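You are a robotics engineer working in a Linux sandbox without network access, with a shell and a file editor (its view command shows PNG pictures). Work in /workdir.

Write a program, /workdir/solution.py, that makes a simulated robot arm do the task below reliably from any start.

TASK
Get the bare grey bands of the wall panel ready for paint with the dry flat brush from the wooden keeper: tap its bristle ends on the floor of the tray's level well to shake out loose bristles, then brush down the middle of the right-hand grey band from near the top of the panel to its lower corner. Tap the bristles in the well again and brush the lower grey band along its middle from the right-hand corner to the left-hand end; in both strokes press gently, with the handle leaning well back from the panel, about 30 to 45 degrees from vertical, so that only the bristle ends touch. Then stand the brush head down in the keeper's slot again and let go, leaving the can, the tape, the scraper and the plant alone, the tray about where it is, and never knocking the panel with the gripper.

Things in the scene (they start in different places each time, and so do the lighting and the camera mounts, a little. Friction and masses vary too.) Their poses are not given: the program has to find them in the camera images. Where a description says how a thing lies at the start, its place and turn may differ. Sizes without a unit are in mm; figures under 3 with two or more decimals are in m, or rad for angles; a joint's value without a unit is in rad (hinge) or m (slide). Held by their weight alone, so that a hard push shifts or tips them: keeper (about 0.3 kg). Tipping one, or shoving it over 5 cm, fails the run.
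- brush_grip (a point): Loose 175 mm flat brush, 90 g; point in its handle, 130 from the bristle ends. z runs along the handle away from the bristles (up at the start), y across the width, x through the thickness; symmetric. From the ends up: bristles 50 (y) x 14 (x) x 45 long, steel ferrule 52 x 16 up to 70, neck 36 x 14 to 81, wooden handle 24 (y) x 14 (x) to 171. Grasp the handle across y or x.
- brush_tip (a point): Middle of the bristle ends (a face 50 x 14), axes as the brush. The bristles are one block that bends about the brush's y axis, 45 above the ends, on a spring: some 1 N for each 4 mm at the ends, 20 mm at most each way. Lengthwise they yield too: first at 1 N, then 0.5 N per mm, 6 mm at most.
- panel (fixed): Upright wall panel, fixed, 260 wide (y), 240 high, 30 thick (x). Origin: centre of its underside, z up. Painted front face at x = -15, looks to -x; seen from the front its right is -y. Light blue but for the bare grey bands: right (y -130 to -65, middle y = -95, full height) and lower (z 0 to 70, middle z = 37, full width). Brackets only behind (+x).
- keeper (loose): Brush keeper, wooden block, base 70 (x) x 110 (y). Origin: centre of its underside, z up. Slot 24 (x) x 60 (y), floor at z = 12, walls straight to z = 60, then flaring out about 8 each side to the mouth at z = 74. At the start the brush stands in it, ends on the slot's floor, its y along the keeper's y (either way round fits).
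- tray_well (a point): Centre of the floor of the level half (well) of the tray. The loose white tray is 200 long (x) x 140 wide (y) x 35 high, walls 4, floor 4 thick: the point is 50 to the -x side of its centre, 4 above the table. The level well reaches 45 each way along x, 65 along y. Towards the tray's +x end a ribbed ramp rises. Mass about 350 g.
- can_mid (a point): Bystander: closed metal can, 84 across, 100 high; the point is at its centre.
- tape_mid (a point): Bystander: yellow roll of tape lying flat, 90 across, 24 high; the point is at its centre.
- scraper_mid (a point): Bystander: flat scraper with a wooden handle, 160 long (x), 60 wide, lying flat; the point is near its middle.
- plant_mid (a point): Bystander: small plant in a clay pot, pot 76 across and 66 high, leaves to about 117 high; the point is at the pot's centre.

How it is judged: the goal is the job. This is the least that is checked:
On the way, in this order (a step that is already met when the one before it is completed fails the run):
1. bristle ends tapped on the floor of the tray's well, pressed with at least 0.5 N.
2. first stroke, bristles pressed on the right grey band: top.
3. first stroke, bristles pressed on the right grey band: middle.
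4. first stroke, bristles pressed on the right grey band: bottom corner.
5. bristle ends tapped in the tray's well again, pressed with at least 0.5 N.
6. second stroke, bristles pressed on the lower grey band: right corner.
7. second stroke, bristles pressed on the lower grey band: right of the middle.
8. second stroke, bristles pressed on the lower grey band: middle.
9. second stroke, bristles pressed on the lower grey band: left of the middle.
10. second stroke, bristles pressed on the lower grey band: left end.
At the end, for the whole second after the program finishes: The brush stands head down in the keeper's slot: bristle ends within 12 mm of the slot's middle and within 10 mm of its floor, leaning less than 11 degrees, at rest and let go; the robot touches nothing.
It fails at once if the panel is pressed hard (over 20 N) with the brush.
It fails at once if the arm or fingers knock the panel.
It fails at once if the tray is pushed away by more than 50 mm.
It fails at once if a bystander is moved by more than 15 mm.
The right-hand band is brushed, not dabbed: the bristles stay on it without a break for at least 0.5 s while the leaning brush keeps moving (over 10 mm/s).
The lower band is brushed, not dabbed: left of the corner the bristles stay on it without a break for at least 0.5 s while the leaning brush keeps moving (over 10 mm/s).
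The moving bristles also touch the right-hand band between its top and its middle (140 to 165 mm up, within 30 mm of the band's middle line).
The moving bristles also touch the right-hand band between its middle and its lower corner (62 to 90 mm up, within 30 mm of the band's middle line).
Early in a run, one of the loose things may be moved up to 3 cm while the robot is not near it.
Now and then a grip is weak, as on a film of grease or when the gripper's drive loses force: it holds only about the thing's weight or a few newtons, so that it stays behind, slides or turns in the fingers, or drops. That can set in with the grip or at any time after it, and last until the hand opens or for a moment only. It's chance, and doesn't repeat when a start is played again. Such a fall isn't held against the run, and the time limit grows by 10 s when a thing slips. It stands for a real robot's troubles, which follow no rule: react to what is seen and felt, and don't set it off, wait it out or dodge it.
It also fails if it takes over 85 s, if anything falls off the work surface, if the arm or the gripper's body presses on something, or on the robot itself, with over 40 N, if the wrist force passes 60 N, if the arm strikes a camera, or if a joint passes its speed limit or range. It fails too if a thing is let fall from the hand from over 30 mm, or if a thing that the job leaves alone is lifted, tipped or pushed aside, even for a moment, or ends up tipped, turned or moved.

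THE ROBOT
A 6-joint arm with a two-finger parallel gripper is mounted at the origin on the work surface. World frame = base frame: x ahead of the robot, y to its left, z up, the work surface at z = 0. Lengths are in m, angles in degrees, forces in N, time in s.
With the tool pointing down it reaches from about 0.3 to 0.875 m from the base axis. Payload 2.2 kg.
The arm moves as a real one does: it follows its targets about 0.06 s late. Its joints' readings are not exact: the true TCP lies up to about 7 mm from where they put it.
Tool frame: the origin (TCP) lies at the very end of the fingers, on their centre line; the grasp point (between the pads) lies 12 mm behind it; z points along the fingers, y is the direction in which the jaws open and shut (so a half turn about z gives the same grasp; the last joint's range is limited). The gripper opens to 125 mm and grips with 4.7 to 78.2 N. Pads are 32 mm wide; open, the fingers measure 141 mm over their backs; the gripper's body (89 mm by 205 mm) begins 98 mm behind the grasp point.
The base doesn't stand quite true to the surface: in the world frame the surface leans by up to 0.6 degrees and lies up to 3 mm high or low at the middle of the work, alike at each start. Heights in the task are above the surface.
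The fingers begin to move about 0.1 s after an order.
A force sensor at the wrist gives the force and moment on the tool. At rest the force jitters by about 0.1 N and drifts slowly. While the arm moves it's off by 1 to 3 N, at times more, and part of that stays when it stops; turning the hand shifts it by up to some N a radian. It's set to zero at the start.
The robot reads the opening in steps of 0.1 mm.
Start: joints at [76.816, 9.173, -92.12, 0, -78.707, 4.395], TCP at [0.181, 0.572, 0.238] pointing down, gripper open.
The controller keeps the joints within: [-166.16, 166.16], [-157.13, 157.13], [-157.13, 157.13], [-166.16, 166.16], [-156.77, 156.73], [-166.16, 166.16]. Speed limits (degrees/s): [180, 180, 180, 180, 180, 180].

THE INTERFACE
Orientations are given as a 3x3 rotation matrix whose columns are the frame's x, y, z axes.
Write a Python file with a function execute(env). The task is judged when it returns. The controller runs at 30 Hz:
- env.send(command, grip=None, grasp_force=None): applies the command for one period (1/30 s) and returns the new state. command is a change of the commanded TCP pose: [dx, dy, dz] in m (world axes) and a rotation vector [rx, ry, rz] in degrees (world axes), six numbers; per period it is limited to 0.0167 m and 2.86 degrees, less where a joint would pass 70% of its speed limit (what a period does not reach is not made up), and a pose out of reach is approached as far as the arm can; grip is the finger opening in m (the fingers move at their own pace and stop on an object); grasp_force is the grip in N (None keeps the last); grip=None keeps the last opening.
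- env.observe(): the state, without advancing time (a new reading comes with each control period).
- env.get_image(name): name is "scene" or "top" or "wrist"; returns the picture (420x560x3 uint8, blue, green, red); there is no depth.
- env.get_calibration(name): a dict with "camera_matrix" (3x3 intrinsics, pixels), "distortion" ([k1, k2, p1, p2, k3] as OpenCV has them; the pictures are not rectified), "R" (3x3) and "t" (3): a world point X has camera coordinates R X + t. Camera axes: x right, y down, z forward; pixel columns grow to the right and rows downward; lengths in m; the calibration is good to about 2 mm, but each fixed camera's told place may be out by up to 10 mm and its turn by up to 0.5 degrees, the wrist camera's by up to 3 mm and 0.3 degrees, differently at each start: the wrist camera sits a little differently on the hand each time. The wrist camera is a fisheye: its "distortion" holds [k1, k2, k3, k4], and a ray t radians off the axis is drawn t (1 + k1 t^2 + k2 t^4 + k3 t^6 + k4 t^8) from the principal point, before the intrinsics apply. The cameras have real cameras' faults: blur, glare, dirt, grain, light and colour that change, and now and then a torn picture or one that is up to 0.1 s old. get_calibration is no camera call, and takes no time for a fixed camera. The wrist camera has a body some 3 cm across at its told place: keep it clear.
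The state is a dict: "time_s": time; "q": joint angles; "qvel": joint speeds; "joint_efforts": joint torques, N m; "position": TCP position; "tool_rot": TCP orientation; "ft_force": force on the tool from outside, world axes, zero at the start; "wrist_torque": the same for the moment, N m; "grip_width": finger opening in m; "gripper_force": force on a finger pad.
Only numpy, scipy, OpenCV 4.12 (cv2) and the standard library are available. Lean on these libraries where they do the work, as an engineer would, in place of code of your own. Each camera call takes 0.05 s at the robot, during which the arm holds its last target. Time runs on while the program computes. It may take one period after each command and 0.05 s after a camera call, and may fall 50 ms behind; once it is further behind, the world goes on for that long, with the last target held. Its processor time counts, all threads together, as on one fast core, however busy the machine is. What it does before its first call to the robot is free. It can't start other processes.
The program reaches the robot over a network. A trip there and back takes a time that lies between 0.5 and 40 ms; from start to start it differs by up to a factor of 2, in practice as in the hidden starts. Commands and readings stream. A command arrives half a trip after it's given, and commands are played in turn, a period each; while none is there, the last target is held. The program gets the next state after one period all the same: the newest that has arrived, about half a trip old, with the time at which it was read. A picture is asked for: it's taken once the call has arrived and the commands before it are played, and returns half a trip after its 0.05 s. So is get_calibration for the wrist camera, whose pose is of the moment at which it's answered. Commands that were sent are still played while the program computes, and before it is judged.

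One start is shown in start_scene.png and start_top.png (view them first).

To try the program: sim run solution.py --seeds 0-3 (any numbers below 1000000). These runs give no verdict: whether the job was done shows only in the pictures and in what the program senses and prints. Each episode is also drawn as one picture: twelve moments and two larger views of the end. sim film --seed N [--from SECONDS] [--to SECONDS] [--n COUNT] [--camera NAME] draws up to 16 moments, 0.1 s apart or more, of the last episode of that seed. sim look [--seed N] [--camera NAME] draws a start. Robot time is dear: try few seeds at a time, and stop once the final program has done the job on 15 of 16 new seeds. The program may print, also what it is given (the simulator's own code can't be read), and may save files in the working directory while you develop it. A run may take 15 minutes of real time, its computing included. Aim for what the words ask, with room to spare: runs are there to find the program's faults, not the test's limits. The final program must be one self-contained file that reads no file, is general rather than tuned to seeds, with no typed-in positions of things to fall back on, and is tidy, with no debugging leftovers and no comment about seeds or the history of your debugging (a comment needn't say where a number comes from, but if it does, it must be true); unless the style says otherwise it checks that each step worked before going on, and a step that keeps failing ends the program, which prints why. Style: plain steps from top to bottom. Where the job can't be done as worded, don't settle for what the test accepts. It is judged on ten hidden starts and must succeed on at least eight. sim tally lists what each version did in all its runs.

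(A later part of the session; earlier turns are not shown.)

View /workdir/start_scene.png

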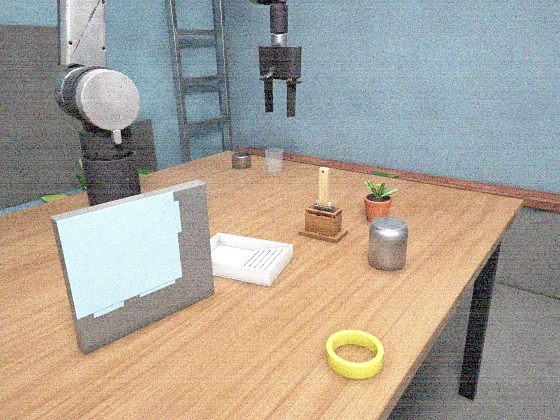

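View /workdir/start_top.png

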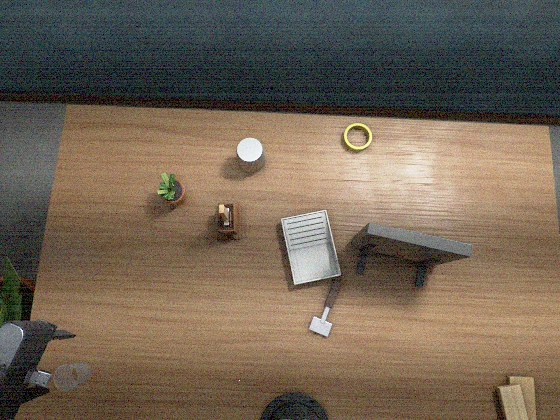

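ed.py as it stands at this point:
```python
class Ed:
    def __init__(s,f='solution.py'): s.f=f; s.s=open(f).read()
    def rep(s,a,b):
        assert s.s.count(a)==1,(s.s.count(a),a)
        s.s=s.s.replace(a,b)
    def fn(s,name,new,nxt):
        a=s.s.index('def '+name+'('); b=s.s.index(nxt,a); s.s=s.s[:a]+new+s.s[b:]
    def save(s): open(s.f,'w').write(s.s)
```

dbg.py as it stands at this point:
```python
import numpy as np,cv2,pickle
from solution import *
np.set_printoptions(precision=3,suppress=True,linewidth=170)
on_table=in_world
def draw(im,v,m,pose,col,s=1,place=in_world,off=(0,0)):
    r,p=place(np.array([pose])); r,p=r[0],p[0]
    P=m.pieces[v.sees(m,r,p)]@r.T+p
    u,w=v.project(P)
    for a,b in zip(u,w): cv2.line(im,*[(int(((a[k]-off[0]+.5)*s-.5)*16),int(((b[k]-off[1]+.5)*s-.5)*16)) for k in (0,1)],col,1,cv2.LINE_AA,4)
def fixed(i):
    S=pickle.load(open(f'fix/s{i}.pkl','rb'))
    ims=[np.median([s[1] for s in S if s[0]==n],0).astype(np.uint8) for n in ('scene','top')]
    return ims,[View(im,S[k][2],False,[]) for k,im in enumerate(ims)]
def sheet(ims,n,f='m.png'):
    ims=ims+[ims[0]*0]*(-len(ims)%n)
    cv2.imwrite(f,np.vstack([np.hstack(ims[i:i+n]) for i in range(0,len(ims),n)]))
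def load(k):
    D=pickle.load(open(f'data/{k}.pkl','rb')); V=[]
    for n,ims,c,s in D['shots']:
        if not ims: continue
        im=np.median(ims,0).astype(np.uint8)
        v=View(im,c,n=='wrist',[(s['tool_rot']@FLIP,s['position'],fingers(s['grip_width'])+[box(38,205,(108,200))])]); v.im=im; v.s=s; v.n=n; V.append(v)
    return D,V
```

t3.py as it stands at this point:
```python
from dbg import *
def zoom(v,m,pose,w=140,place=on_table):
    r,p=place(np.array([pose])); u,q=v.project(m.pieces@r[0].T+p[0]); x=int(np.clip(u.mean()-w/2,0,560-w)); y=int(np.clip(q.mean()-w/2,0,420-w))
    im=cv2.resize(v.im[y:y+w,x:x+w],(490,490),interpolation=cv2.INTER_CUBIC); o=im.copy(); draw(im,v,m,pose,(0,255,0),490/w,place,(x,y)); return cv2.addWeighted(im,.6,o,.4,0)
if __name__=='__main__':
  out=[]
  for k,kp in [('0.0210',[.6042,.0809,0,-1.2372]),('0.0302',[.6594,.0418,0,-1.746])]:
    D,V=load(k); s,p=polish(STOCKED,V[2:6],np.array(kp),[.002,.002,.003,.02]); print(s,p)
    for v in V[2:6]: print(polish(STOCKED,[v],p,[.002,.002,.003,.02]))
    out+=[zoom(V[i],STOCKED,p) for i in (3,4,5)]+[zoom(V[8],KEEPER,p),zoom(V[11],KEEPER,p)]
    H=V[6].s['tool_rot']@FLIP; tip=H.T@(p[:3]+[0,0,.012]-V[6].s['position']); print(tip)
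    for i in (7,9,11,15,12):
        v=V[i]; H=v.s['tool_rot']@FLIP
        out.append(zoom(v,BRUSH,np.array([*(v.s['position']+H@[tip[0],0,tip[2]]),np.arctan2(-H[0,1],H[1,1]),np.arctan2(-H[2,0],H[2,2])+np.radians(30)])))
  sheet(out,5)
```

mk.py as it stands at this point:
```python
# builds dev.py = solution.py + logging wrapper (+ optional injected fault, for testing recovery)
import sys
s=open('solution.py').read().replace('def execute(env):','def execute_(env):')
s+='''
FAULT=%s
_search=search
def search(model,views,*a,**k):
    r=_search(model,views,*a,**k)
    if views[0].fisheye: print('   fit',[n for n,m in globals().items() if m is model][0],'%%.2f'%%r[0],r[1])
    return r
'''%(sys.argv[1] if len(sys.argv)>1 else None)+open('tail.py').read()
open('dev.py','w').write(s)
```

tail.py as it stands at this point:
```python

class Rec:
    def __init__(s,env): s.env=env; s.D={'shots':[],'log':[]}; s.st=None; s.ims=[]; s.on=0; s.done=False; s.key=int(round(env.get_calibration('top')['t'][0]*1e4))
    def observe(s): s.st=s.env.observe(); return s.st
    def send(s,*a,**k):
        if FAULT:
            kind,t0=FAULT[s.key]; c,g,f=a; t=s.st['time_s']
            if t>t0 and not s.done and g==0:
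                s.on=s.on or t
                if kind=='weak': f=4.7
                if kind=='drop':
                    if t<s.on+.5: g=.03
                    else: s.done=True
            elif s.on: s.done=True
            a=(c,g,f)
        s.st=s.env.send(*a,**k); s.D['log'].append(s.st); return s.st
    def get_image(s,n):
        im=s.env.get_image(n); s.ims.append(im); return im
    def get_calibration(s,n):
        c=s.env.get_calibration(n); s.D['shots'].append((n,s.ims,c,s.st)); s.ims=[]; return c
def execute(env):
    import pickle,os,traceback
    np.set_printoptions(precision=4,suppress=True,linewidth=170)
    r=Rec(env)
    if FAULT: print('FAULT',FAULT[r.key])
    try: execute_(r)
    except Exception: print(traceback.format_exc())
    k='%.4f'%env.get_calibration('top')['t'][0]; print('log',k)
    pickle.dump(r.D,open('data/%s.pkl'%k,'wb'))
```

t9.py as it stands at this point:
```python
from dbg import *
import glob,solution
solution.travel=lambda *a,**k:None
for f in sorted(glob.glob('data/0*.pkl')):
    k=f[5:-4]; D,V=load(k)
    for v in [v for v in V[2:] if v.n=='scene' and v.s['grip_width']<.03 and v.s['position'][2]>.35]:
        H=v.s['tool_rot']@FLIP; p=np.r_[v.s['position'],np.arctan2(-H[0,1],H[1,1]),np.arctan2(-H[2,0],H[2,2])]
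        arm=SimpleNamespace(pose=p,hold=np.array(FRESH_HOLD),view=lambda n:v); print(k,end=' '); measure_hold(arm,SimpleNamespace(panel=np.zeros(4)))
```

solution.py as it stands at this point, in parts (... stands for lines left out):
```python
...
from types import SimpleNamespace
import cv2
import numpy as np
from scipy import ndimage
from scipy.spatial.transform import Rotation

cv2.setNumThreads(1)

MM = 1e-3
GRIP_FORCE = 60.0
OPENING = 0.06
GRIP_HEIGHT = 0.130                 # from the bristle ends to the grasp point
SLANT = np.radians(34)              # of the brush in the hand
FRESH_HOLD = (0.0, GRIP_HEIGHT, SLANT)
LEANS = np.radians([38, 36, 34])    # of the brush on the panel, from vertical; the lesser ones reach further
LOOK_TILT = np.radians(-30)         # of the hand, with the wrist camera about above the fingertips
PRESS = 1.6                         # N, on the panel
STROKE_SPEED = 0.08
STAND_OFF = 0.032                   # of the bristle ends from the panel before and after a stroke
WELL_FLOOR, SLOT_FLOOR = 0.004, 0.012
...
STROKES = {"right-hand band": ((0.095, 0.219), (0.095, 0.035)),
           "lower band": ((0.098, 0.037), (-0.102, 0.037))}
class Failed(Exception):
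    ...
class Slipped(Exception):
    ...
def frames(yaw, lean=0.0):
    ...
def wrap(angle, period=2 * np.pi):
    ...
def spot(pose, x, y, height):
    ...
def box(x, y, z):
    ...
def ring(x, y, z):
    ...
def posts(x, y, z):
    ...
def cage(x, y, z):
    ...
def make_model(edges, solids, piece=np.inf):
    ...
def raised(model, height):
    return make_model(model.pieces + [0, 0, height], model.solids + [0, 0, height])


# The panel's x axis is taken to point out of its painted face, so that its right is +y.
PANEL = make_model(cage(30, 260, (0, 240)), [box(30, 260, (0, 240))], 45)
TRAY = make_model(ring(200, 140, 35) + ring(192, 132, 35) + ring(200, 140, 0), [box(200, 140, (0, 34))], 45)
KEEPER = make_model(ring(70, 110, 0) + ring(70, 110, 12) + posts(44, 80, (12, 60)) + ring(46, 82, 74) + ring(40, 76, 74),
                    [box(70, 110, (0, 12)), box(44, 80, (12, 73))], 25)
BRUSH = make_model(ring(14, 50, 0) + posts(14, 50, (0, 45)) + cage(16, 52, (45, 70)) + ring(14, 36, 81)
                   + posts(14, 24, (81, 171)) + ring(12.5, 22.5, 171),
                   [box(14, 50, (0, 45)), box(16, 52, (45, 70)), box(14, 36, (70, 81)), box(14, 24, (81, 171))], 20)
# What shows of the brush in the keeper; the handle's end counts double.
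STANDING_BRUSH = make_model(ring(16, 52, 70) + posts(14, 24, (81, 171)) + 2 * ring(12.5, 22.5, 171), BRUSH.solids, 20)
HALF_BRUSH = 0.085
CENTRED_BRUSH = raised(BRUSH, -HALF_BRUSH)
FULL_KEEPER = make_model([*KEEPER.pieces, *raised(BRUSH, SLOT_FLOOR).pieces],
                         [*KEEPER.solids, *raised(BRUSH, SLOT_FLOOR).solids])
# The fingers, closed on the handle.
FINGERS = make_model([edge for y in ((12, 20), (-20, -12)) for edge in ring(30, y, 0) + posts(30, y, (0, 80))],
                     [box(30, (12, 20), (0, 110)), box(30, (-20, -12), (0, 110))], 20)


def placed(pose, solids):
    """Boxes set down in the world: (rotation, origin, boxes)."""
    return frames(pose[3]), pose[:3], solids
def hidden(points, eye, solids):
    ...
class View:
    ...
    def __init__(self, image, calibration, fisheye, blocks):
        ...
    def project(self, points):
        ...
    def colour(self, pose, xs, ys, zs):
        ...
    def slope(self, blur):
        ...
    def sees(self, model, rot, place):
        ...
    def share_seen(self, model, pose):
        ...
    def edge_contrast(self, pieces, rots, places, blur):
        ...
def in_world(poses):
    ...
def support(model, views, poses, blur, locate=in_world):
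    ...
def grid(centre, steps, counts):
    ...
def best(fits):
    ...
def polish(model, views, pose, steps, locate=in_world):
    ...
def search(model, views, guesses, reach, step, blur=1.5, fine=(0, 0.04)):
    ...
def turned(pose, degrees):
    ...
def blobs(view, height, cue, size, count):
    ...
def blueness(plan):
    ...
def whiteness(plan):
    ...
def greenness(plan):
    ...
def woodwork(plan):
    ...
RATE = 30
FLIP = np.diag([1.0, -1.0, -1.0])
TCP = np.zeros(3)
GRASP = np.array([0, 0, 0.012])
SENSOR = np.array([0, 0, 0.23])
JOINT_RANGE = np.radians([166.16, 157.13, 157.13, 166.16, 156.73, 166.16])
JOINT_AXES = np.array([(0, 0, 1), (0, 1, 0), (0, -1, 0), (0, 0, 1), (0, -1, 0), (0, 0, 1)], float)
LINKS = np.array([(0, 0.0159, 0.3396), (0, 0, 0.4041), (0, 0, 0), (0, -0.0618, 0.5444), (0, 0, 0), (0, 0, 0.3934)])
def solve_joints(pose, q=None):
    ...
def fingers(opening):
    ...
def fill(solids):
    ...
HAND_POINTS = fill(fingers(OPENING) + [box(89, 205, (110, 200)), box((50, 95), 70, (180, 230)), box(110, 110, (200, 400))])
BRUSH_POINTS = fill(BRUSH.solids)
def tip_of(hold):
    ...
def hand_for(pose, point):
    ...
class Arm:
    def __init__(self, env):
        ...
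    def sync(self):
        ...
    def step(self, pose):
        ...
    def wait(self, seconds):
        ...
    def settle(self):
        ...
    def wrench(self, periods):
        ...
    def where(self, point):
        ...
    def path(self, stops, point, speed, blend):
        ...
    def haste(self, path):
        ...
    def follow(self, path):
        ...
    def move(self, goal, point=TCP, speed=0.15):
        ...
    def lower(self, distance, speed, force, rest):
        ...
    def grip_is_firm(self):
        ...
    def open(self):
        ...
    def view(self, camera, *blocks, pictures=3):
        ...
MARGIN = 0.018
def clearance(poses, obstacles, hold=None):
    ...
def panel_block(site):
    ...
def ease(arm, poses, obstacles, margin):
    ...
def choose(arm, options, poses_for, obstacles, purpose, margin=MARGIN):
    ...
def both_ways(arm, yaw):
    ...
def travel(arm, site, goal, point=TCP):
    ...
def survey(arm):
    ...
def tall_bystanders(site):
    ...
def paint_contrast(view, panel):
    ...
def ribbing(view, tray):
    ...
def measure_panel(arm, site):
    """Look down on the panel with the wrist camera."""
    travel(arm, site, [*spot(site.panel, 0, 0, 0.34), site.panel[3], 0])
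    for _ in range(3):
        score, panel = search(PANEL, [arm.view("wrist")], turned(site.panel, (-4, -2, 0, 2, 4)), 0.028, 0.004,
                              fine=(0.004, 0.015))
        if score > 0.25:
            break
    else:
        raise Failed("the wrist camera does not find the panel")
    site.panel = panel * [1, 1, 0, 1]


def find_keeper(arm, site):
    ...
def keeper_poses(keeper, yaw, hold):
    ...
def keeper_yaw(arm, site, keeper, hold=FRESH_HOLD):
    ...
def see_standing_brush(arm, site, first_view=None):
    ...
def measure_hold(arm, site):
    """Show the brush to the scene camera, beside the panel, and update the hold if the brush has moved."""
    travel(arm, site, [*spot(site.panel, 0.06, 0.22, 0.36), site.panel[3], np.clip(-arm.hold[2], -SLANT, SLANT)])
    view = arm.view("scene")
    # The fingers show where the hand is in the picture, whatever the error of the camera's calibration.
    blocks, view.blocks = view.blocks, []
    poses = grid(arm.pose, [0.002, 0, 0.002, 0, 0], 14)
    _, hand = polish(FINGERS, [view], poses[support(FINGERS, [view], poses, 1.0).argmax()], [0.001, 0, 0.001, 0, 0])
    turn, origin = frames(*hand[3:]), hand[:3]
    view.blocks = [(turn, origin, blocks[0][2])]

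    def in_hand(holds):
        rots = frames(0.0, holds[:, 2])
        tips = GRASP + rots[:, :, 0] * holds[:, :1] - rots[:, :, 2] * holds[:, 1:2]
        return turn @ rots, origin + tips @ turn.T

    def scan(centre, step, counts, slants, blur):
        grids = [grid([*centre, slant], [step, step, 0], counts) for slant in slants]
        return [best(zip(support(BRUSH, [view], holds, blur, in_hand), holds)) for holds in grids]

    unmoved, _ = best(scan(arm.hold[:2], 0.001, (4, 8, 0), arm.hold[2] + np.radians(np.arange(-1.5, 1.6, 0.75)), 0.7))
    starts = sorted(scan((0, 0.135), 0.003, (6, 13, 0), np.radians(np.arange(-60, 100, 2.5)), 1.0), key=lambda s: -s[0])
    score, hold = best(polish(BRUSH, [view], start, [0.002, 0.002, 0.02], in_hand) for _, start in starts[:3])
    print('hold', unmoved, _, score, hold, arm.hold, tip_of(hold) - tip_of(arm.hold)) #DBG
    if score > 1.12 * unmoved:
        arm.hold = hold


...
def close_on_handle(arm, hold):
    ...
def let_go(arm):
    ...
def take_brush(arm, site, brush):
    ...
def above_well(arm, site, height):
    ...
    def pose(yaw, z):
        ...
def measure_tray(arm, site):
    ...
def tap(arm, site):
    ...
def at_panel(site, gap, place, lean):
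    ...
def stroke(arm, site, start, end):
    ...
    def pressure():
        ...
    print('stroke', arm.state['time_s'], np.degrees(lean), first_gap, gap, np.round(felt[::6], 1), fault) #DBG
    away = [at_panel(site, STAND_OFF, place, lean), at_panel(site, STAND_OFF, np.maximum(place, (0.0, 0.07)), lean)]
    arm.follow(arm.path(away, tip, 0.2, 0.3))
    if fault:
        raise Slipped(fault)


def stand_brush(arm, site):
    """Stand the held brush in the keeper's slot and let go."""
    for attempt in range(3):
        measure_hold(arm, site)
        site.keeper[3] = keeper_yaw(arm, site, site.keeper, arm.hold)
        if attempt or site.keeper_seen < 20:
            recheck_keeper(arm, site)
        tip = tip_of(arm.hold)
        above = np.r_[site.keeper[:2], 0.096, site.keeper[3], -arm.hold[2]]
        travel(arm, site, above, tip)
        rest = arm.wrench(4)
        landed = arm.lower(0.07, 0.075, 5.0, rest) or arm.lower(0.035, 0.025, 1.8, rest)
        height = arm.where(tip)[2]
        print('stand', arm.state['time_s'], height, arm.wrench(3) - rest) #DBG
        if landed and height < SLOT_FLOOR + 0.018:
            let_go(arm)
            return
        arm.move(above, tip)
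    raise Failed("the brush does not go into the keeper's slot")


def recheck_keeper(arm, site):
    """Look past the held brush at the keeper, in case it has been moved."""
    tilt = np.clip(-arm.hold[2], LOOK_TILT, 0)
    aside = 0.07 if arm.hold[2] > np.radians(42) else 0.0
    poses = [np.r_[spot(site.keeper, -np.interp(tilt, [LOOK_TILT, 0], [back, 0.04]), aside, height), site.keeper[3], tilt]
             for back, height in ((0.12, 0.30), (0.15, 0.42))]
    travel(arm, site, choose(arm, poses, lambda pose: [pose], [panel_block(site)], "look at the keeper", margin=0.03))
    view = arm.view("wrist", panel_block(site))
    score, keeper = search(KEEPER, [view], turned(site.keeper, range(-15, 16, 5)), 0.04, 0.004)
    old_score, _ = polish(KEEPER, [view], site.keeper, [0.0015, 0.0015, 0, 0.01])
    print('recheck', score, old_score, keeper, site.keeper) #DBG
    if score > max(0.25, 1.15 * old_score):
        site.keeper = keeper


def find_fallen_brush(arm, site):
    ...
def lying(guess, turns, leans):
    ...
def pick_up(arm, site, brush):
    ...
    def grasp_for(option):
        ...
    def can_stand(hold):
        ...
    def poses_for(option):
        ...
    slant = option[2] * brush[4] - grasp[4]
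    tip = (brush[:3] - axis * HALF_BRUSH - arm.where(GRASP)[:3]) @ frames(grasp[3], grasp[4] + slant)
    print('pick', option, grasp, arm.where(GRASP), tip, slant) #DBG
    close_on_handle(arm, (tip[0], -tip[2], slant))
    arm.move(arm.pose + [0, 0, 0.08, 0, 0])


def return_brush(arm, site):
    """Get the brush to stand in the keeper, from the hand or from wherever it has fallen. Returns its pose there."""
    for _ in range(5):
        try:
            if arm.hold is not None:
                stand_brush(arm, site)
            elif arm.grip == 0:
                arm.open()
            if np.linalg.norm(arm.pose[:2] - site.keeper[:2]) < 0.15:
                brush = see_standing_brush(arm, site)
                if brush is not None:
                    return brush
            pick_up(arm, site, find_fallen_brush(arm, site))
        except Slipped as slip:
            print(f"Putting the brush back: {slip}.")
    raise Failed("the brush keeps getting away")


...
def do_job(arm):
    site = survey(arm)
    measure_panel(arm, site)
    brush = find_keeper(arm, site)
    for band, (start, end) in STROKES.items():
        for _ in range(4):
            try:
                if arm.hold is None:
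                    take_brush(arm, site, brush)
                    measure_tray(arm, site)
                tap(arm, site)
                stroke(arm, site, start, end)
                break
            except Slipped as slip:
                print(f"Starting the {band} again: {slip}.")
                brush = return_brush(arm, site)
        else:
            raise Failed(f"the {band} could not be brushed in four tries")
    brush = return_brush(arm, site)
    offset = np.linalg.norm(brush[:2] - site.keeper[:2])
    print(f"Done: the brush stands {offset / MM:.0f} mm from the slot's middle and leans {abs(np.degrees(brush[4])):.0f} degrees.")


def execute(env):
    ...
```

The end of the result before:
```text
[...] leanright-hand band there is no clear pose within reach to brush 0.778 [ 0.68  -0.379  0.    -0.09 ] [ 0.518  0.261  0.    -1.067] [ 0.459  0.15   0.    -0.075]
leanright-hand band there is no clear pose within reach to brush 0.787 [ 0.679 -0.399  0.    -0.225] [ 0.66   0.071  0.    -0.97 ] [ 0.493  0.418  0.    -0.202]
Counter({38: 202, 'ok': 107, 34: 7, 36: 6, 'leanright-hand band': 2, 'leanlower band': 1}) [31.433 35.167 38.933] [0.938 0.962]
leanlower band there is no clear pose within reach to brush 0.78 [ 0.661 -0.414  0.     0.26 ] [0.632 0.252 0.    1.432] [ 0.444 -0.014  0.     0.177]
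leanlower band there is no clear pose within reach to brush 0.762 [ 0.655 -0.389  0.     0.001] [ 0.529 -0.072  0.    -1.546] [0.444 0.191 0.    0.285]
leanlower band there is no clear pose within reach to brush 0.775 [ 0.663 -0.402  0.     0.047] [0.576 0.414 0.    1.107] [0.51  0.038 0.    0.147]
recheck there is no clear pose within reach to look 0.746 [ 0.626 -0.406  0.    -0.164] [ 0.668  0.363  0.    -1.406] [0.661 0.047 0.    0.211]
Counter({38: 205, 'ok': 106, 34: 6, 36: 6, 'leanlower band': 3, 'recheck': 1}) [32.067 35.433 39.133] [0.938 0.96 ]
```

```bash
cd /workdir; python3 - <<'E'
from ed import Ed
e=Ed()
e.rep('''    poses = [np.r_[spot(site.keeper, -np.interp(tilt, [LOOK_TILT, 0], [back, 0.04]), aside, height), site.keeper[3], tilt]
             for back, height in ((0.12, 0.30), (0.15, 0.42))]
''','''    back = np.interp(tilt, [LOOK_TILT, 0], [0.12, 0.04])
    poses = [np.r_[spot([*site.keeper[:3], yaw], -back, aside, height), yaw, tilt]
             for yaw in (site.keeper[3], np.arctan2(site.keeper[1], site.keeper[0])) for height in (0.30, 0.41)]
''')
e.rep('''def return_brush(arm, site):
    """Get the brush to stand in the keeper, from the hand or from wherever it has fallen. Returns its pose there."""
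''','''def return_brush(arm, site, look_until=np.inf):
    """Get the brush to stand in the keeper, from the hand or from wherever it has fallen.

    Returns its pose as seen there, or None if it was put down later than `look_until`.
    """
''')
e.rep('''                stand_brush(arm, site)
            elif''','''                stand_brush(arm, site)
                if arm.state["time_s"] > look_until:
                    return None
            elif''')
a=e.s.index('    brush = return_brush(arm, site)\n    offset'); b=e.s.index('\n\ndef execute')
e.s=e.s[:a]+'''    brush = return_brush(arm, site, look_until=TIME_LIMIT - 6)
    if brush is None:
        print("Done: the brush was felt to land in the slot; there is no time left for a last look.")
    else:
        offset, lean = np.linalg.norm(brush[:2] - site.keeper[:2]) / MM, abs(np.degrees(brush[4]))
        print(f"Done: the brush stands {offset:.0f} mm from the slot's middle and leans {lean:.0f} degrees.")
'''+e.s[b:]
e.rep('GRIP_FORCE = 60.0\n','TIME_LIMIT = 85.0\nGRIP_FORCE = 60.0\n')
e.rep('site.keeper_seen < 20:','site.keeper_seen < EARLY:')
e.rep('GRIP_FORCE = 60.0\n','EARLY = 20.0                        # s; a loose thing seen before this may have been moved since\nGRIP_FORCE = 60.0\n')
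e.save()
e=Ed('tail.py'); e.rep("s.D['shots'].append((n,s.ims,c,s.st))","s.D['shots'].append((n,s.ims[:1],c,s.st))"); e.save()
e=Ed('mk.py'); e.rep("s=open","s=open"); e.save()
E
python3 mk.py "{643:('weak',30.5),915:('drop',14.9),1092:('drop',20.0),593:('drop',36.5),210:('drop',13.9)}"; sim run dev.py --seeds 0,1,2,3,4 | grep -v 'fit ' | cut -c1-220
```

```text
seed 0: ran (71.23 s, 3.78 s of it while the program computed)
  peaks (forces smoothed over 0.04 s; joint_speed as a share of its limit): {'wrist_N': 4.33, 'joint_speed': 0.63}
  printed:
    FAULT ('weak', 30.5)
    tap 16.3167 True 2.667126355736675 0.00020000000000004736
    stroke 22.7167 38.0 -0.0016488698629351624 -0.0015163214459693773 [0.6 1.4 1.5 1.6 1.9 1.7 1.7 1.7 1.6 1.6 1.6 1.6 1.6 1.6 1.9] None
    tap 27.15 True 2.5656946569668335 -0.0005333333333332885
    stroke 31.3833 38.0 -0.012315536529601826 -0.012315536529601826 [] the bristles did not meet the panel where they should
    Starting the lower band again: the bristles did not meet the panel where they should.
    hold 0.261053952311617 [0.004  0.135  0.5672] 0.4118331529515965 [-0.0005  0.1313  0.4452] [0.     0.13   0.5934] [ 0.0157  0.     -0.0105]
    recheck 0.42671303624427864 0.42697129992668154 [0.5473 0.1669 0.     1.4131] [0.5483 0.1654 0.     1.4058]
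    stand 38.9917 0.0068333333333335106 [-0.2161  0.1907  1.8221  0.1547  0.0397  0.0321]
    The grip is weak: gripping again.
    tap 52.2833 True 2.5778780223720457 -0.0005333333333332885
    stroke 59.1167 38.0 -0.002315536529601829 -0.004970794462734666 [0.7 1.4 1.6 1.7 1.6 1.6 1.5 1.4 1.4 1.4 1.4 1.4 1.4 1.4 1.4 1.5] None
    hold 0.4074491384984979 [-0.001   0.131   0.5672] 0.4087431509610815 [-0.0013  0.1313  0.5611] [0.     0.13   0.5934] [ 0.0018  0.     -0.0027]
    stand 66.0083 0.006833333333333483 [-0.2403  0.0017  1.8203  0.2134  0.0547  0.0587]
    Done: the brush stands 1 mm from the slot's middle and leans 0 degrees.
    log 0.0643
seed 1: ran (62.94 s, 3.31 s of it while the program computed)
  peaks (forces smoothed over 0.04 s; joint_speed as a share of its limit): {'wrist_N': 4.57, 'joint_speed': 0.65}
  printed:
    FAULT ('drop', 14.9)
    tap 15.775 False 2.3052736398514586 -0.011533333333333326
    Starting the right-hand band again: the bristles did not meet the well's floor where they should.
    hold 0.4270531252199213 [0.002  0.126  0.5672] 0.42930733850268216 [0.0015 0.1258 0.5584] [0.     0.13   0.5934] [0.0073 0.     0.0003]
    recheck 0.4363096173281986 0.43620838745457463 [ 0.5829  0.2538  0.     -1.4491] [ 0.5844  0.2543  0.     -1.3918]
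    stand 23.025 -0.0039999999999998925 [-0.195   0.8656  2.3665 -0.1445  0.0829 -0.0676]
    tap 33.6333 True 2.941923205636967 -0.0012666666666666243
    stroke 39.7667 38.0 -0.00031553652960182913 1.6270519045333608e-05 [0.8 1.5 1.7 1.7 2.  1.8 1.7 1.6 1.5 1.6 1.6 1.6 1.6 1.6 1.8] None
    tap 44.1333 True 2.7115342555530484 -0.0012666666666666243
    stroke 50.8667 38.0 -0.00031553652960182913 -0.0018343270411277526 [0.7 1.4 1.6 1.6 1.6 1.6 1.6 1.6 1.8 1.6 1.4 1.5 1.5 1.5 1.5 1.5] None
    hold 0.4278175202751055 [-0.002   0.135   0.5934] 0.43494539511252345 [-0.0023  0.1355  0.5909] [0.     0.13   0.5934] [-0.0047  0.     -0.0035]
    stand 57.4917 0.007666666666666808 [-0.5776  0.1526  2.0741 -0.1937  0.0437 -0.0494]
    Done: the brush stands 3 mm from the slot's middle and leans 0 degrees.
    log 0.0915
seed 2: ran (64.24 s, 4.78 s of it while the program computed)
  peaks (forces smoothed over 0.04 s; joint_speed as a share of its limit): {'wrist_N': 4.9, 'joint_speed': 0.62}
  printed:
    FAULT ('drop', 20.0)
    The grip is weak: gripping again.
    tap 16.8083 True 2.547881312126528 -0.0012666666666666243
    stroke 20.2083 38.0 0.0003511301370648375 -0.0006947325388286284 [0.8 1.5 0.9] the bristles did not stay on the band
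    Starting the right-hand band again: the bristles did not stay on the band.
    Putting the brush back: the brush has left the hand.
    fallen [(np.float64(0.6456882457461751), array([ 0.7102, -0.1896,  0.008 ,  6.1899,  1.5708])), (np.float64(0.6456615289620132), array([ 0.7104, -0.1898,  0.008 ,  6.1899,  1.5708])), (np.float64(0.5180384612646202),
    fallen wrist 0.6203275154701668 [ 0.6954 -0.1846  0.0031  6.1999  1.5565]
    pick (0.13, np.float64(0.16023353740028345), 1) [ 0.7423 -0.1885  0.0164 -0.0833  0.1602] [ 0.7423 -0.1885  0.0107 -0.0833  0.1602] [ 0.0069 -0.     -0.1321] 1.3962634015954636
    hold 0.22631113724695864 [0.0069 0.1281 1.3701] 0.36339939872581684 [0.009  0.139  1.0547] [0.0069 0.1321 1.3963] [ 0.0125  0.     -0.0466]
    recheck 0.372491875249987 0.3726323160459742 [0.5369 0.3745 0.     1.0959] [0.5387 0.3735 0.     1.1359]
    stand 42.1 -0.008999999999999703 [-0.3671 -0.0289  0.346  -0.0373  0.0027  0.0088]
    hold 0.34692815398367655 [0.01   0.139  1.0416] 0.3461558475970955 [0.011  0.1403 1.0983] [0.009  0.139  1.0547] [-0.0034  0.      0.0028]
    recheck 0.3588003316474058 0.359113520240307 [0.5387 0.3785 0.     1.1382] [0.5387 0.3735 0.     1.1359]
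    stand 51.8417 -0.008999999999999703 [-0.1201  0.4304  0.1722 -0.0088 -0.0003  0.0047]
    hold 0.3439588613801635 [0.009  0.138  1.0285] 0.3452403230800707 [0.009  0.138  1.0322] [0.009  0.139  1.0547] [ 0.0026  0.     -0.0021]
    recheck 0.36115657052516986 0.3612467162825146 [0.5387 0.3785 0.     1.1409] [0.5387 0.3735 0.     1.1359]
    stand 61.7583 -0.008999999999999703 [-0.0916  0.2661 -0.0835 -0.0217  0.0036  0.008 ]
    Stopped: the brush does not go into the keeper's slot.
    log 0.1092
seed 3: ran (47.19 s, 3.38 s of it while the program computed)
  peaks (forces smoothed over 0.04 s; joint_speed as a share of its limit): {'wrist_N': 7.4, 'joint_speed': 0.66}
  printed:
    FAULT ('drop', 36.5)
    tap 15.8167 True 2.6919242022426144 0.00020000000000004736
    stroke 22.2167 38.0 -0.00031553652960182913 -9.251852992862453e-05 [0.7 1.4 1.6 1.7 1.8 1.7 1.7 1.7 1.6 1.6 1.6 1.6 1.6 1.6 1.8] None
    tap 26.8167 True 2.6149184011600046 0.00020000000000004736
    stroke 33.8167 38.0 -0.00031553652960182913 -0.0012144006100419612 [0.7 1.4 1.6 1.7 1.7 1.6 1.6 1.5 1.5 1.6 1.5 1.5 1.6 1.6 1.6 1.7] None
    hold 0.5571372109023294 [-0.001   0.133   0.5803] 0.5590490601455044 [-0.0013  0.1325  0.5772] [0.     0.13   0.5934] [-0.0007  0.     -0.0026]
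    Putting the brush back: the brush has left the hand.
    fallen [(np.float64(0.5163724399446883), array([ 0.6588, -0.2258,  0.008 ,  4.5504,  1.5708])), (np.float64(0.4022866122935547), array([0.3459, 0.3357, 0.0371, 5.2985, 1.2217])), (np.float64(0.3052616967986618), arra
    fallen wrist 0.6582719511316572 [ 0.6523 -0.2121  0.0049  4.5304  1.5633]
    Stopped: there is no clear pose within reach to pick up the fallen brush.
    log 0.0593
seed 4: ran (64.49 s, 2.78 s of it while the program computed)
  peaks (forces smoothed over 0.04 s; joint_speed as a share of its limit): {'wrist_N': 4.5, 'joint_speed': 0.64}
  printed:
    FAULT ('drop', 13.9)
    tap 14.6667 True 0.2476915880359637 0.014866666666666764
    Starting the right-hand band again: the bristles did not meet the well's floor where they should.
    hold 0.4544116820401803 [0.002  0.138  0.5672] 0.5296645931049286 [0.0018 0.1408 0.5711] [0.     0.13   0.5934] [-0.0019  0.     -0.0116]
    recheck 0.3722012750517318 0.3715669426871422 [ 0.6069  0.0775  0.     -1.3156] [ 0.6069  0.0813  0.     -1.2406]
    stand 22.9583 0.006000000000000172 [-0.4263 -0.2846  2.1611 -0.2829  0.1636 -0.1058]
    tap 33.5083 True 2.7347925562607394 0.0009333333333333832
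    stroke 40.2083 38.0 -0.002315536529601829 -0.0020287839399052068 [0.8 1.5 1.6 1.7 1.8 1.7 1.7 1.7 1.6 1.6 1.6 1.6 1.6 1.6 1.9] None
    tap 44.9083 True 2.463951131616465 0.0009333333333333832
    stroke 52.075 38.0 -0.002315536529601829 -0.004969617378552224 [0.8 1.5 1.6 1.7 1.7 1.6 1.4 1.4 1.4 1.4 1.4 1.4 1.4 1.4 1.4 1.6] None
    hold 0.4964462008479074 [0.     0.132  0.5803] 0.497659128749875 [-0.0005  0.132   0.5736] [0.     0.13   0.5934] [ 0.0006  0.     -0.0028]
    stand 59.2917 0.006833333333333483 [-1.1565 -0.2753  2.2591 -0.3834  0.2136 -0.1473]
    Done: the brush stands 2 mm from the slot's middle and leans 0 degrees.
    log 0.0210
seed 0 drawn, picture: /workdir/pics/film_46_0.png
seed 1 drawn, picture: /workdir/pics/film_46_1.png
seed 2 drawn, picture: /workdir/pics/film_46_2.png
seed 3 drawn, picture: /workdir/pics/film_46_3.png
seed 4 drawn, picture: /workdir/pics/film_46_4.png
5 run
```

```bash
cd /workdir; python3 -c "
from dbg import *
D,V=load('0.1092'); print([(i,v.n,v.s['time_s']) for i,v in enumerate(V)]); sheet([v.im for v in V[6:14]],4)"; sim film --seed 2 --from 31 --to 43 --n 12
```

View /workdir/m.png

```text
[(0, 'top', 0.1667), (1, 'scene', 0.325), (2, 'wrist', 4.525), (3, 'wrist', 6.8417), (4, 'wrist', 8.575), (5, 'wrist', 14.15), (6, 'top', 24.05), (7, 'scene', 24.5167), (8, 'wrist', 27.8083), (9, 'wrist', 28.95), (10, 'scene', 36.0167), (11, 'wrist', 38.3), (12, 'scene', 45.9667), (13, 'wrist', 48.1083), (14, 'scene', 55.7083), (15, 'wrist', 58.025)]
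picture: /workdir/pics/part_3_2.png
```

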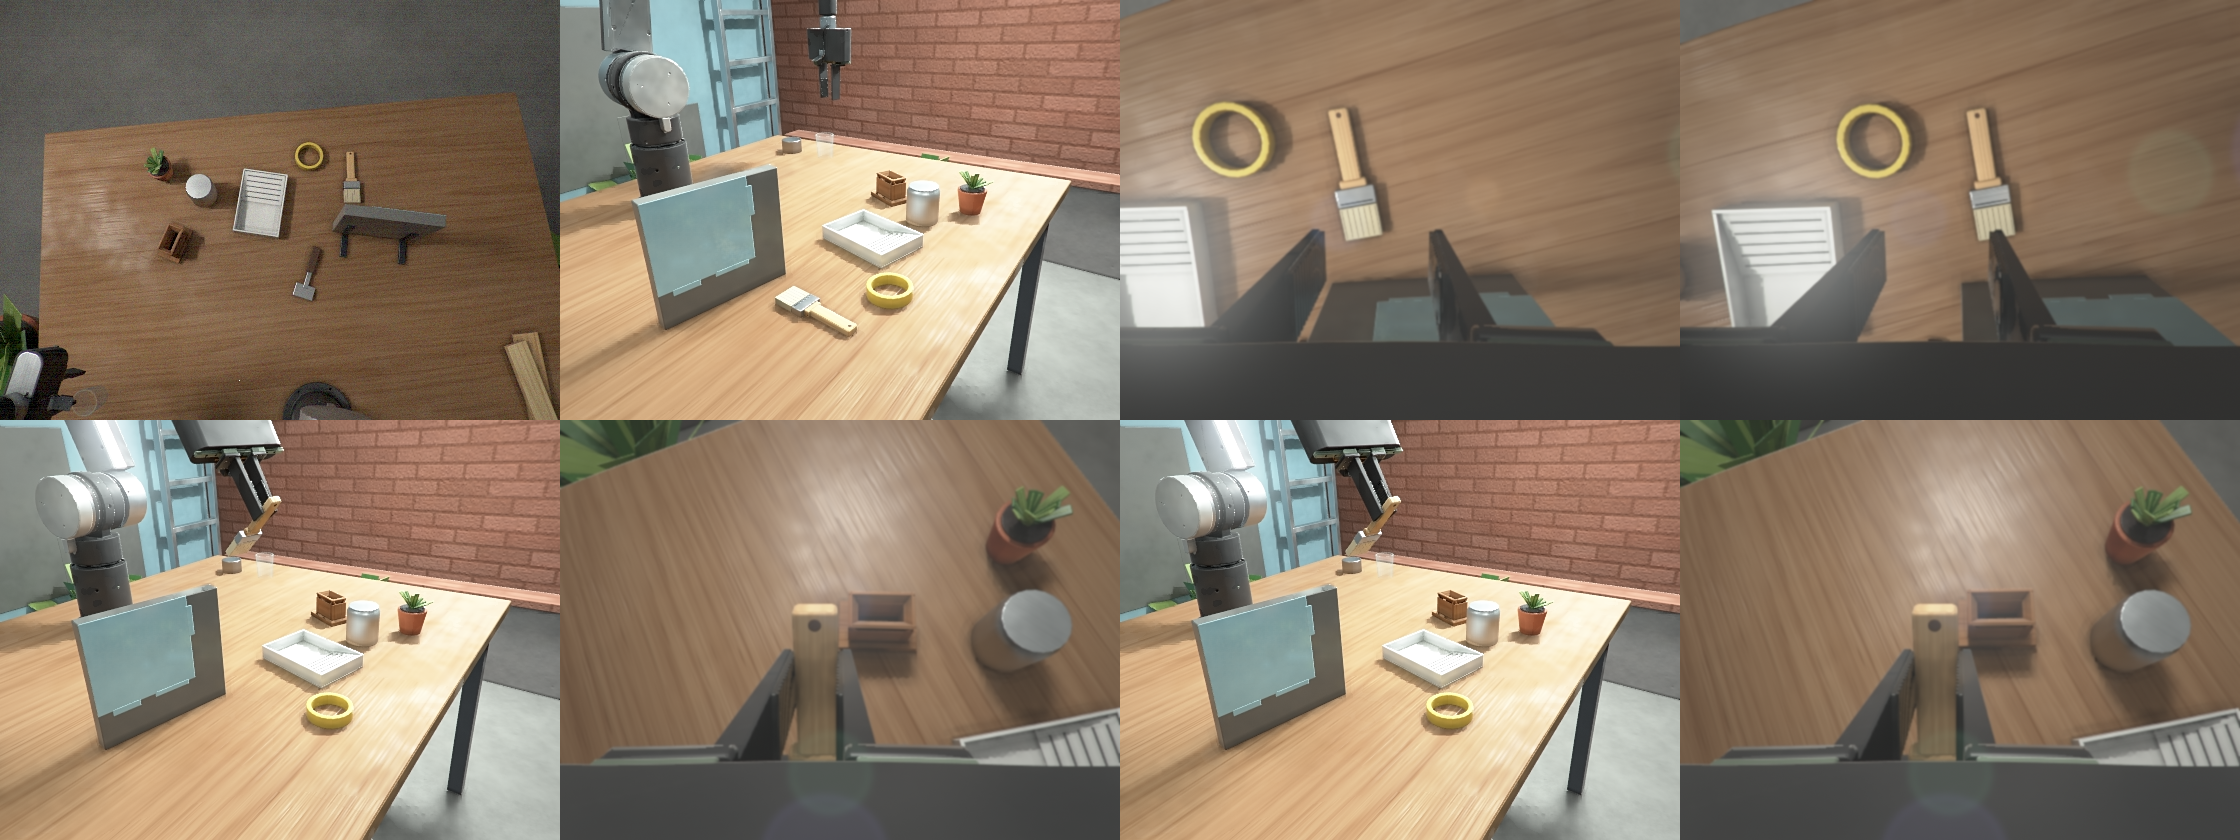

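```bash
cd /workdir; cat > t12.py <<'E'
from dbg import *
from t3 import zoom
D,V=load('0.1092'); v=V[10]; H=v.s['tool_rot']@FLIP; p=np.r_[v.s['position'],np.arctan2(-H[0,1],H[1,1]),np.arctan2(-H[2,0],H[2,2])]
b=v.blocks; v.blocks=[]
poses = grid(p, [0.002, 0, 0.002, 0, 0], 14); sc=support(FINGERS, [v], poses, 1.0)
s, hand = polish(FINGERS, [v], poses[sc.argmax()], [0.001, 0, 0.001, 0, 0]); print(s,hand-p)
out=[zoom(v,FINGERS,hand,110),zoom(v,FINGERS,p,110)]
for h in ([.009,.139,1.0547],[.0069,.1321,1.3963]):
    out.append(zoom(v,BRUSH,np.r_[hand[:3]+frames(*hand[3:])@tip_of(h),hand[3],hand[4]+h[2]],110))
sheet(out,4)
print([(round(s['time_s'],1),round(s['gripper_force'])) for s in D['log'][::6] if 31<s['time_s']<37])
E
python3 t12.py
```

View /workdir/m.png

View /workdir/pics/part_3_2.png

```text
0.5810196650975692 [-0.017  0.     0.028  0.     0.   ]
[(31.1, 0), (31.3, 0), (31.5, 0), (31.7, 0), (31.9, 0), (32.1, 0), (32.3, 0), (32.5, 0), (32.7, 0), (32.9, 1), (33.1, 60), (33.3, 60), (33.5, 60), (33.7, 60), (33.9, 60), (34.1, 60), (34.3, 60), (34.5, 60), (34.7, 60), (34.9, 60), (35.1, 60), (35.3, 60), (35.5, 60), (35.7, 60), (36.5, 60), (36.7, 60), (36.9, 60)]
```

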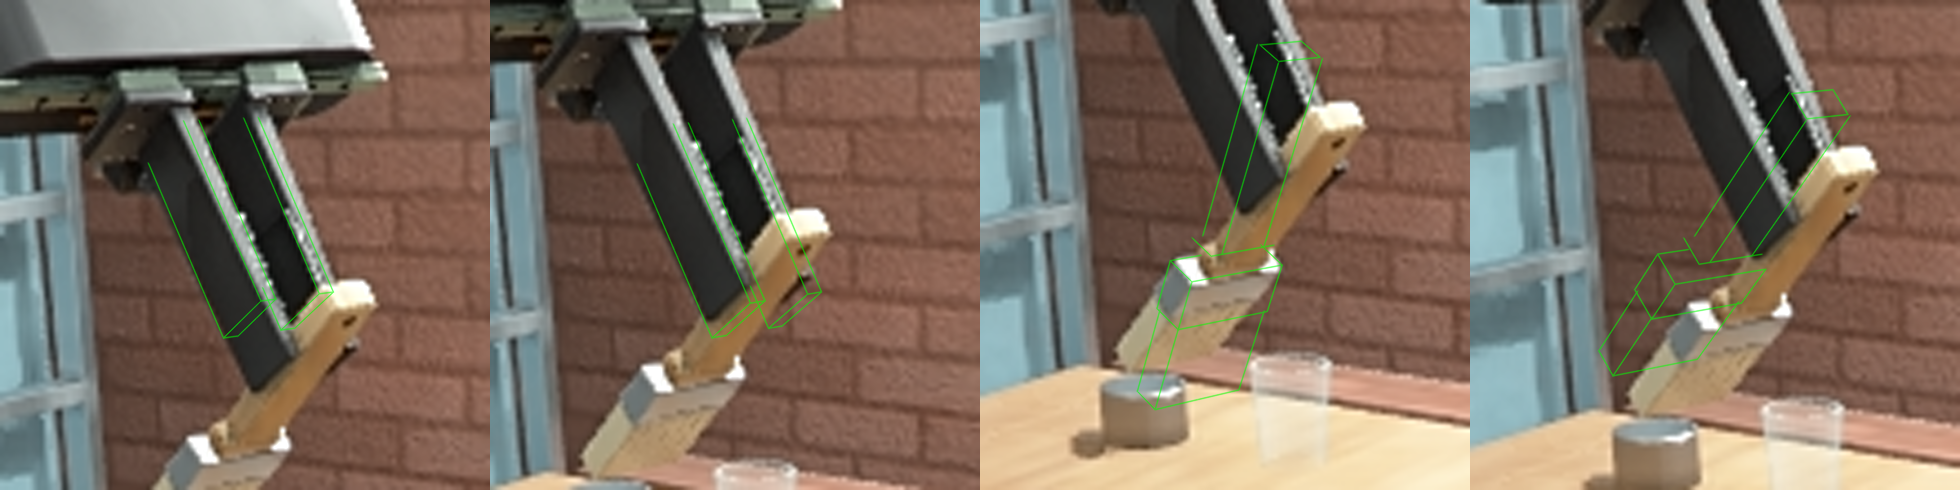

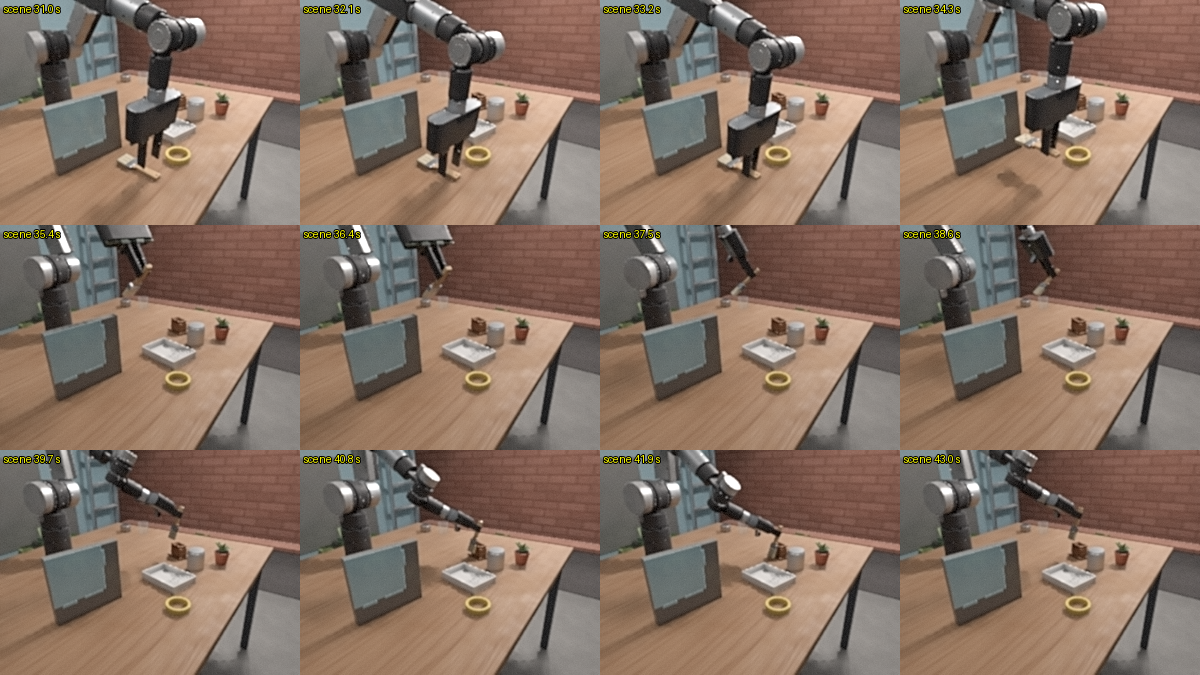

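```bash
cd /workdir; python3 - <<'E'
from ed import Ed
e=Ed()
e.rep('''    site.panel = panel * [1, 1, 0, 1]
''','''    site.panel = panel * [1, 1, 0, 1]
    guesses = [panel + [0, 0, z, 0] for z in (-0.012, 0, 0.012, 0.024)]
    site.scene_error = (search(PANEL, [site.scene], guesses, 0.028, 0.004, fine=(0.004, 0))[1] - panel)[:3]
''')
e.rep('''"""Look down on the panel with the wrist camera."""''','''"""Look down on the panel with the wrist camera, and note how far from there the scene camera puts it."""''')
e.rep('''    # The fingers show where the hand is in the picture, whatever the error of the camera's calibration.
    blocks, view.blocks = view.blocks, []
    poses = grid(arm.pose, [0.002, 0, 0.002, 0, 0], 14)
    _, hand = polish(FINGERS, [view], poses[support(FINGERS, [view], poses, 1.0).argmax()], [0.001, 0, 0.001, 0, 0])
''','''    # The fingers show just where the hand is in the picture, despite the errors of calibration.
    blocks, view.blocks = view.blocks, []
    poses = grid(arm.pose + np.r_[site.scene_error, 0, 0], [0.001, 0, 0.001, 0, 0], 9)
    hand = poses[support(FINGERS, [view], poses, 0.7).argmax()]
    print('   fingers', (hand - arm.pose)[:3] - site.scene_error) #DBG
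''')
e.rep('for edge in ring(30, y, 0) + posts','for edge in 2 * ring(30, y, 0) + posts')
e.rep('# The fingers, closed on the handle.','# The fingers, closed on the handle; their ends count double.')
e.save()
E
cat > t9.py <<'E'
from dbg import *
import glob,solution
solution.travel=lambda *a,**k:None
for f in sorted(glob.glob('data/0*.pkl')):
    k=f[5:-4]; D,V=load(k)
    if V[1].n!='scene': continue
    site=survey(SimpleNamespace(pose=0,view=lambda n:V[0] if n=='top' else V[1])); measure_panel(SimpleNamespace(view=lambda n:V[2]),site)
    for v in [v for v in V[2:] if v.n=='scene' and v.s['grip_width']<.03 and v.s['position'][2]>.35]:
        H=v.s['tool_rot']@FLIP; p=np.r_[v.s['position'],np.arctan2(-H[0,1],H[1,1]),np.arctan2(-H[2,0],H[2,2])]
        arm=SimpleNamespace(pose=p,hold=np.array([0,.13,-p[4]]),view=lambda n:v); print(k,end=' '); measure_hold(arm,site)
E
python3 t9.py | paste - -
```

```text
0.0104    fingers [ 0.003  0.    -0.001]	hold 0.19781350847833398 [-0.004  0.132  0.51 ] 0.5342573892672862 [0.007 0.109 1.241] [0.    0.13  0.523] [-0.036  0.     0.071]
0.0104    fingers [0.003 0.    0.   ]	hold 0.6007029276903004 [0.001 0.131 0.497] 0.6043258808164396 [0.001 0.132 0.494] [0.    0.13  0.523] [ 0.003  0.    -0.004]
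0.0210    fingers [ 0.003  0.    -0.004]	hold 0.46787492654337015 [0.003 0.138 0.579] 0.5177152065727081 [0.002 0.141 0.573] [0.    0.13  0.592] [-0.002  0.    -0.012]
0.0210    fingers [ 0.004  0.    -0.004]	hold 0.4869913019206044 [0.    0.131 0.579] 0.4896858384822782 [-0.001  0.132  0.576] [0.    0.13  0.592] [ 0.001  0.    -0.002]
0.0302    fingers [-0.001  0.     0.   ]	hold 0.16380215274888707 [-0.001  0.122  0.548] 0.5549733783556074 [0.007 0.111 1.37 ] [0.    0.13  0.522] [-0.043  0.     0.084]
0.0328    fingers [0.003 0.    0.001]	hold 0.5741611915531946 [0.001 0.132 0.496] 0.5790372572786903 [0.001 0.132 0.504] [0.    0.13  0.522] [ 0.002  0.    -0.003]
0.0362    fingers [0.002 0.    0.002]	hold 0.6168120802777224 [0.001 0.133 0.51 ] 0.6016376377670918 [0.001 0.133 0.512] [0.    0.13  0.523] [ 0.     0.    -0.004]
0.0374    fingers [ 0.002  0.    -0.002]	hold 0.5578946494635503 [0.003 0.134 0.521] 0.5645427158570617 [0.003 0.135 0.524] [0.    0.13  0.521] [-0.     0.    -0.005]
0.0374    fingers [ 0.002  0.    -0.002]	hold 0.5574535789410271 [0.    0.132 0.496] 0.5622220684883108 [0.001 0.132 0.506] [0.    0.13  0.522] [ 0.001  0.    -0.003]
0.0423    fingers [-0.002  0.     0.001]	hold 0.531657648692561 [0.002 0.132 0.511] 0.5350524551691854 [0.002 0.132 0.512] [0.    0.13  0.524] [ 0.002  0.    -0.003]
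0.0481    fingers [ 0.004  0.    -0.001]	hold 0.39359491787417267 [0.    0.131 0.496] 0.5208872716617279 [0.002 0.131 0.374] [0.    0.13  0.522] [ 0.019  0.    -0.01 ]
0.0481    fingers [ 0.004  0.    -0.001]	hold 0.5065506476273302 [-0.001  0.138  0.497] 0.5179197879966552 [-0.002  0.14   0.489] [0.    0.13  0.524] [-0.002  0.    -0.01 ]
0.0581    fingers [0.    0.    0.001]	hold 0.510671238407575 [0.001 0.133 0.511] 0.5071587166053514 [0.001 0.133 0.51 ] [0.    0.13  0.524] [ 0.001  0.    -0.004]
0.0593    fingers [0.002 0.    0.003]	hold 0.5576631304900779 [-0.001  0.133  0.58 ] 0.5584134607877191 [-0.001  0.133  0.578] [0.    0.13  0.593] [-0.001  0.    -0.003]
0.0643    fingers [ 0.     0.    -0.001]	hold 0.2706278146646836 [0.    0.138 0.567] 0.39336512947899865 [-0.     0.132  0.445] [0.    0.13  0.593] [ 0.016  0.    -0.011]
0.0643    fingers [-0.001  0.    -0.002]	hold 0.3929000305725547 [0.    0.129 0.567] 0.3935916510320894 [0.    0.129 0.567] [0.    0.13  0.593] [ 0.004  0.    -0.001]
0.0653    fingers [-0.003  0.    -0.001]	hold 0.5775909292745784 [-0.001  0.131  0.498] 0.5857770041506569 [-0.002  0.131  0.477] [0.    0.13  0.524] [ 0.003  0.    -0.002]
0.0717    fingers [0. 0. 0.]	hold 0.4812229207647112 [0.    0.134 0.509] 0.4874537897312135 [0.    0.134 0.509] [0.    0.13  0.522] [-0.     0.    -0.004]
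0.0766    fingers [ 0.009  0.    -0.002]	hold 0.443142164129063 [-0.001  0.131  0.497] 0.5101457200333857 [-0.006  0.131  0.43 ] [0.    0.13  0.523] [ 0.004  0.    -0.004]
0.0854    fingers [-0.002  0.    -0.001]	hold 0.224798462771778 [-0.004  0.122  0.555] 0.5636482053633777 [0.007 0.11  1.207] [0.    0.13  0.529] [-0.035  0.     0.067]
0.0854    fingers [-0.002  0.     0.001]	hold 0.4930420248089895 [-0.001  0.134  0.497] 0.49830440820530275 [-0.001  0.134  0.499] [0.    0.13  0.523] [ 0.     0.    -0.004]
0.0915    fingers [0.003 0.    0.003]	hold 0.4257879729611032 [0.002 0.124 0.592] 0.4280738285083111 [0.002 0.124 0.582] [0.    0.13  0.592] [0.005 0.    0.003]
0.0915    fingers [0.003 0.    0.003]	hold 0.4323183515514178 [-0.002  0.135  0.593] 0.4361866273481596 [-0.002  0.135  0.594] [0.    0.13  0.593] [-0.004  0.    -0.003]
0.0963    fingers [ 0.001  0.    -0.001]	hold 0.5217592134410396 [0.001 0.133 0.524] 0.5239461166971239 [0.002 0.133 0.535] [0.    0.13  0.524] [-0.001  0.    -0.003]
0.1006    fingers [ 0.004  0.    -0.   ]	hold 0.5461010923953675 [0.001 0.132 0.511] 0.5475073901166151 [0.001 0.132 0.512] [0.    0.13  0.524] [ 0.001  0.    -0.003]
0.1092    fingers [-0.001  0.     0.001]	hold 0.2787674738751804 [-0.004  0.123  0.605] 0.5590696568552451 [0.007 0.13  1.413] [0.    0.13  0.592] [-0.054  0.     0.081]
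0.1092    fingers [-0.001  0.     0.   ]	hold 0.28349173246321774 [-0.004  0.123  0.605] 0.556252309830576 [0.007 0.13  1.408] [0.    0.13  0.592] [-0.055  0.     0.08 ]
0.1092    fingers [-0.002  0.     0.   ]	hold 0.29927475154216415 [-0.004  0.123  0.592] 0.5553328204444771 [0.007 0.129 1.409] [0.    0.13  0.592] [-0.054  0.     0.08 ]
0.1119    fingers [ 0.005  0.    -0.004]	hold 0.4344770133873747 [-0.002  0.136  0.496] 0.5340981644020756 [-0.004  0.132  0.352] [0.    0.13  0.522] [ 0.015  0.    -0.01 ]
0.1119    fingers [ 0.005  0.    -0.004]	hold 0.4040747856091867 [-0.002  0.129  0.496] 0.5404047587534025 [-0.003  0.125  0.353] [0.    0.13  0.522] [ 0.019  0.    -0.003]
0.1119    fingers [ 0.005  0.    -0.004]	hold 0.5413042714969236 [-0.004  0.133  0.523] 0.5424020854731677 [-0.003  0.133  0.54 ] [0.    0.13  0.523] [-0.006  0.     0.   ]
0.1503    fingers [-0.001  0.     0.001]	hold 0.4901299842997961 [-0.001  0.13   0.497] 0.4931007236880438 [-0.002  0.131  0.496] [0.    0.13  0.523] [ 0.002  0.    -0.001]
```

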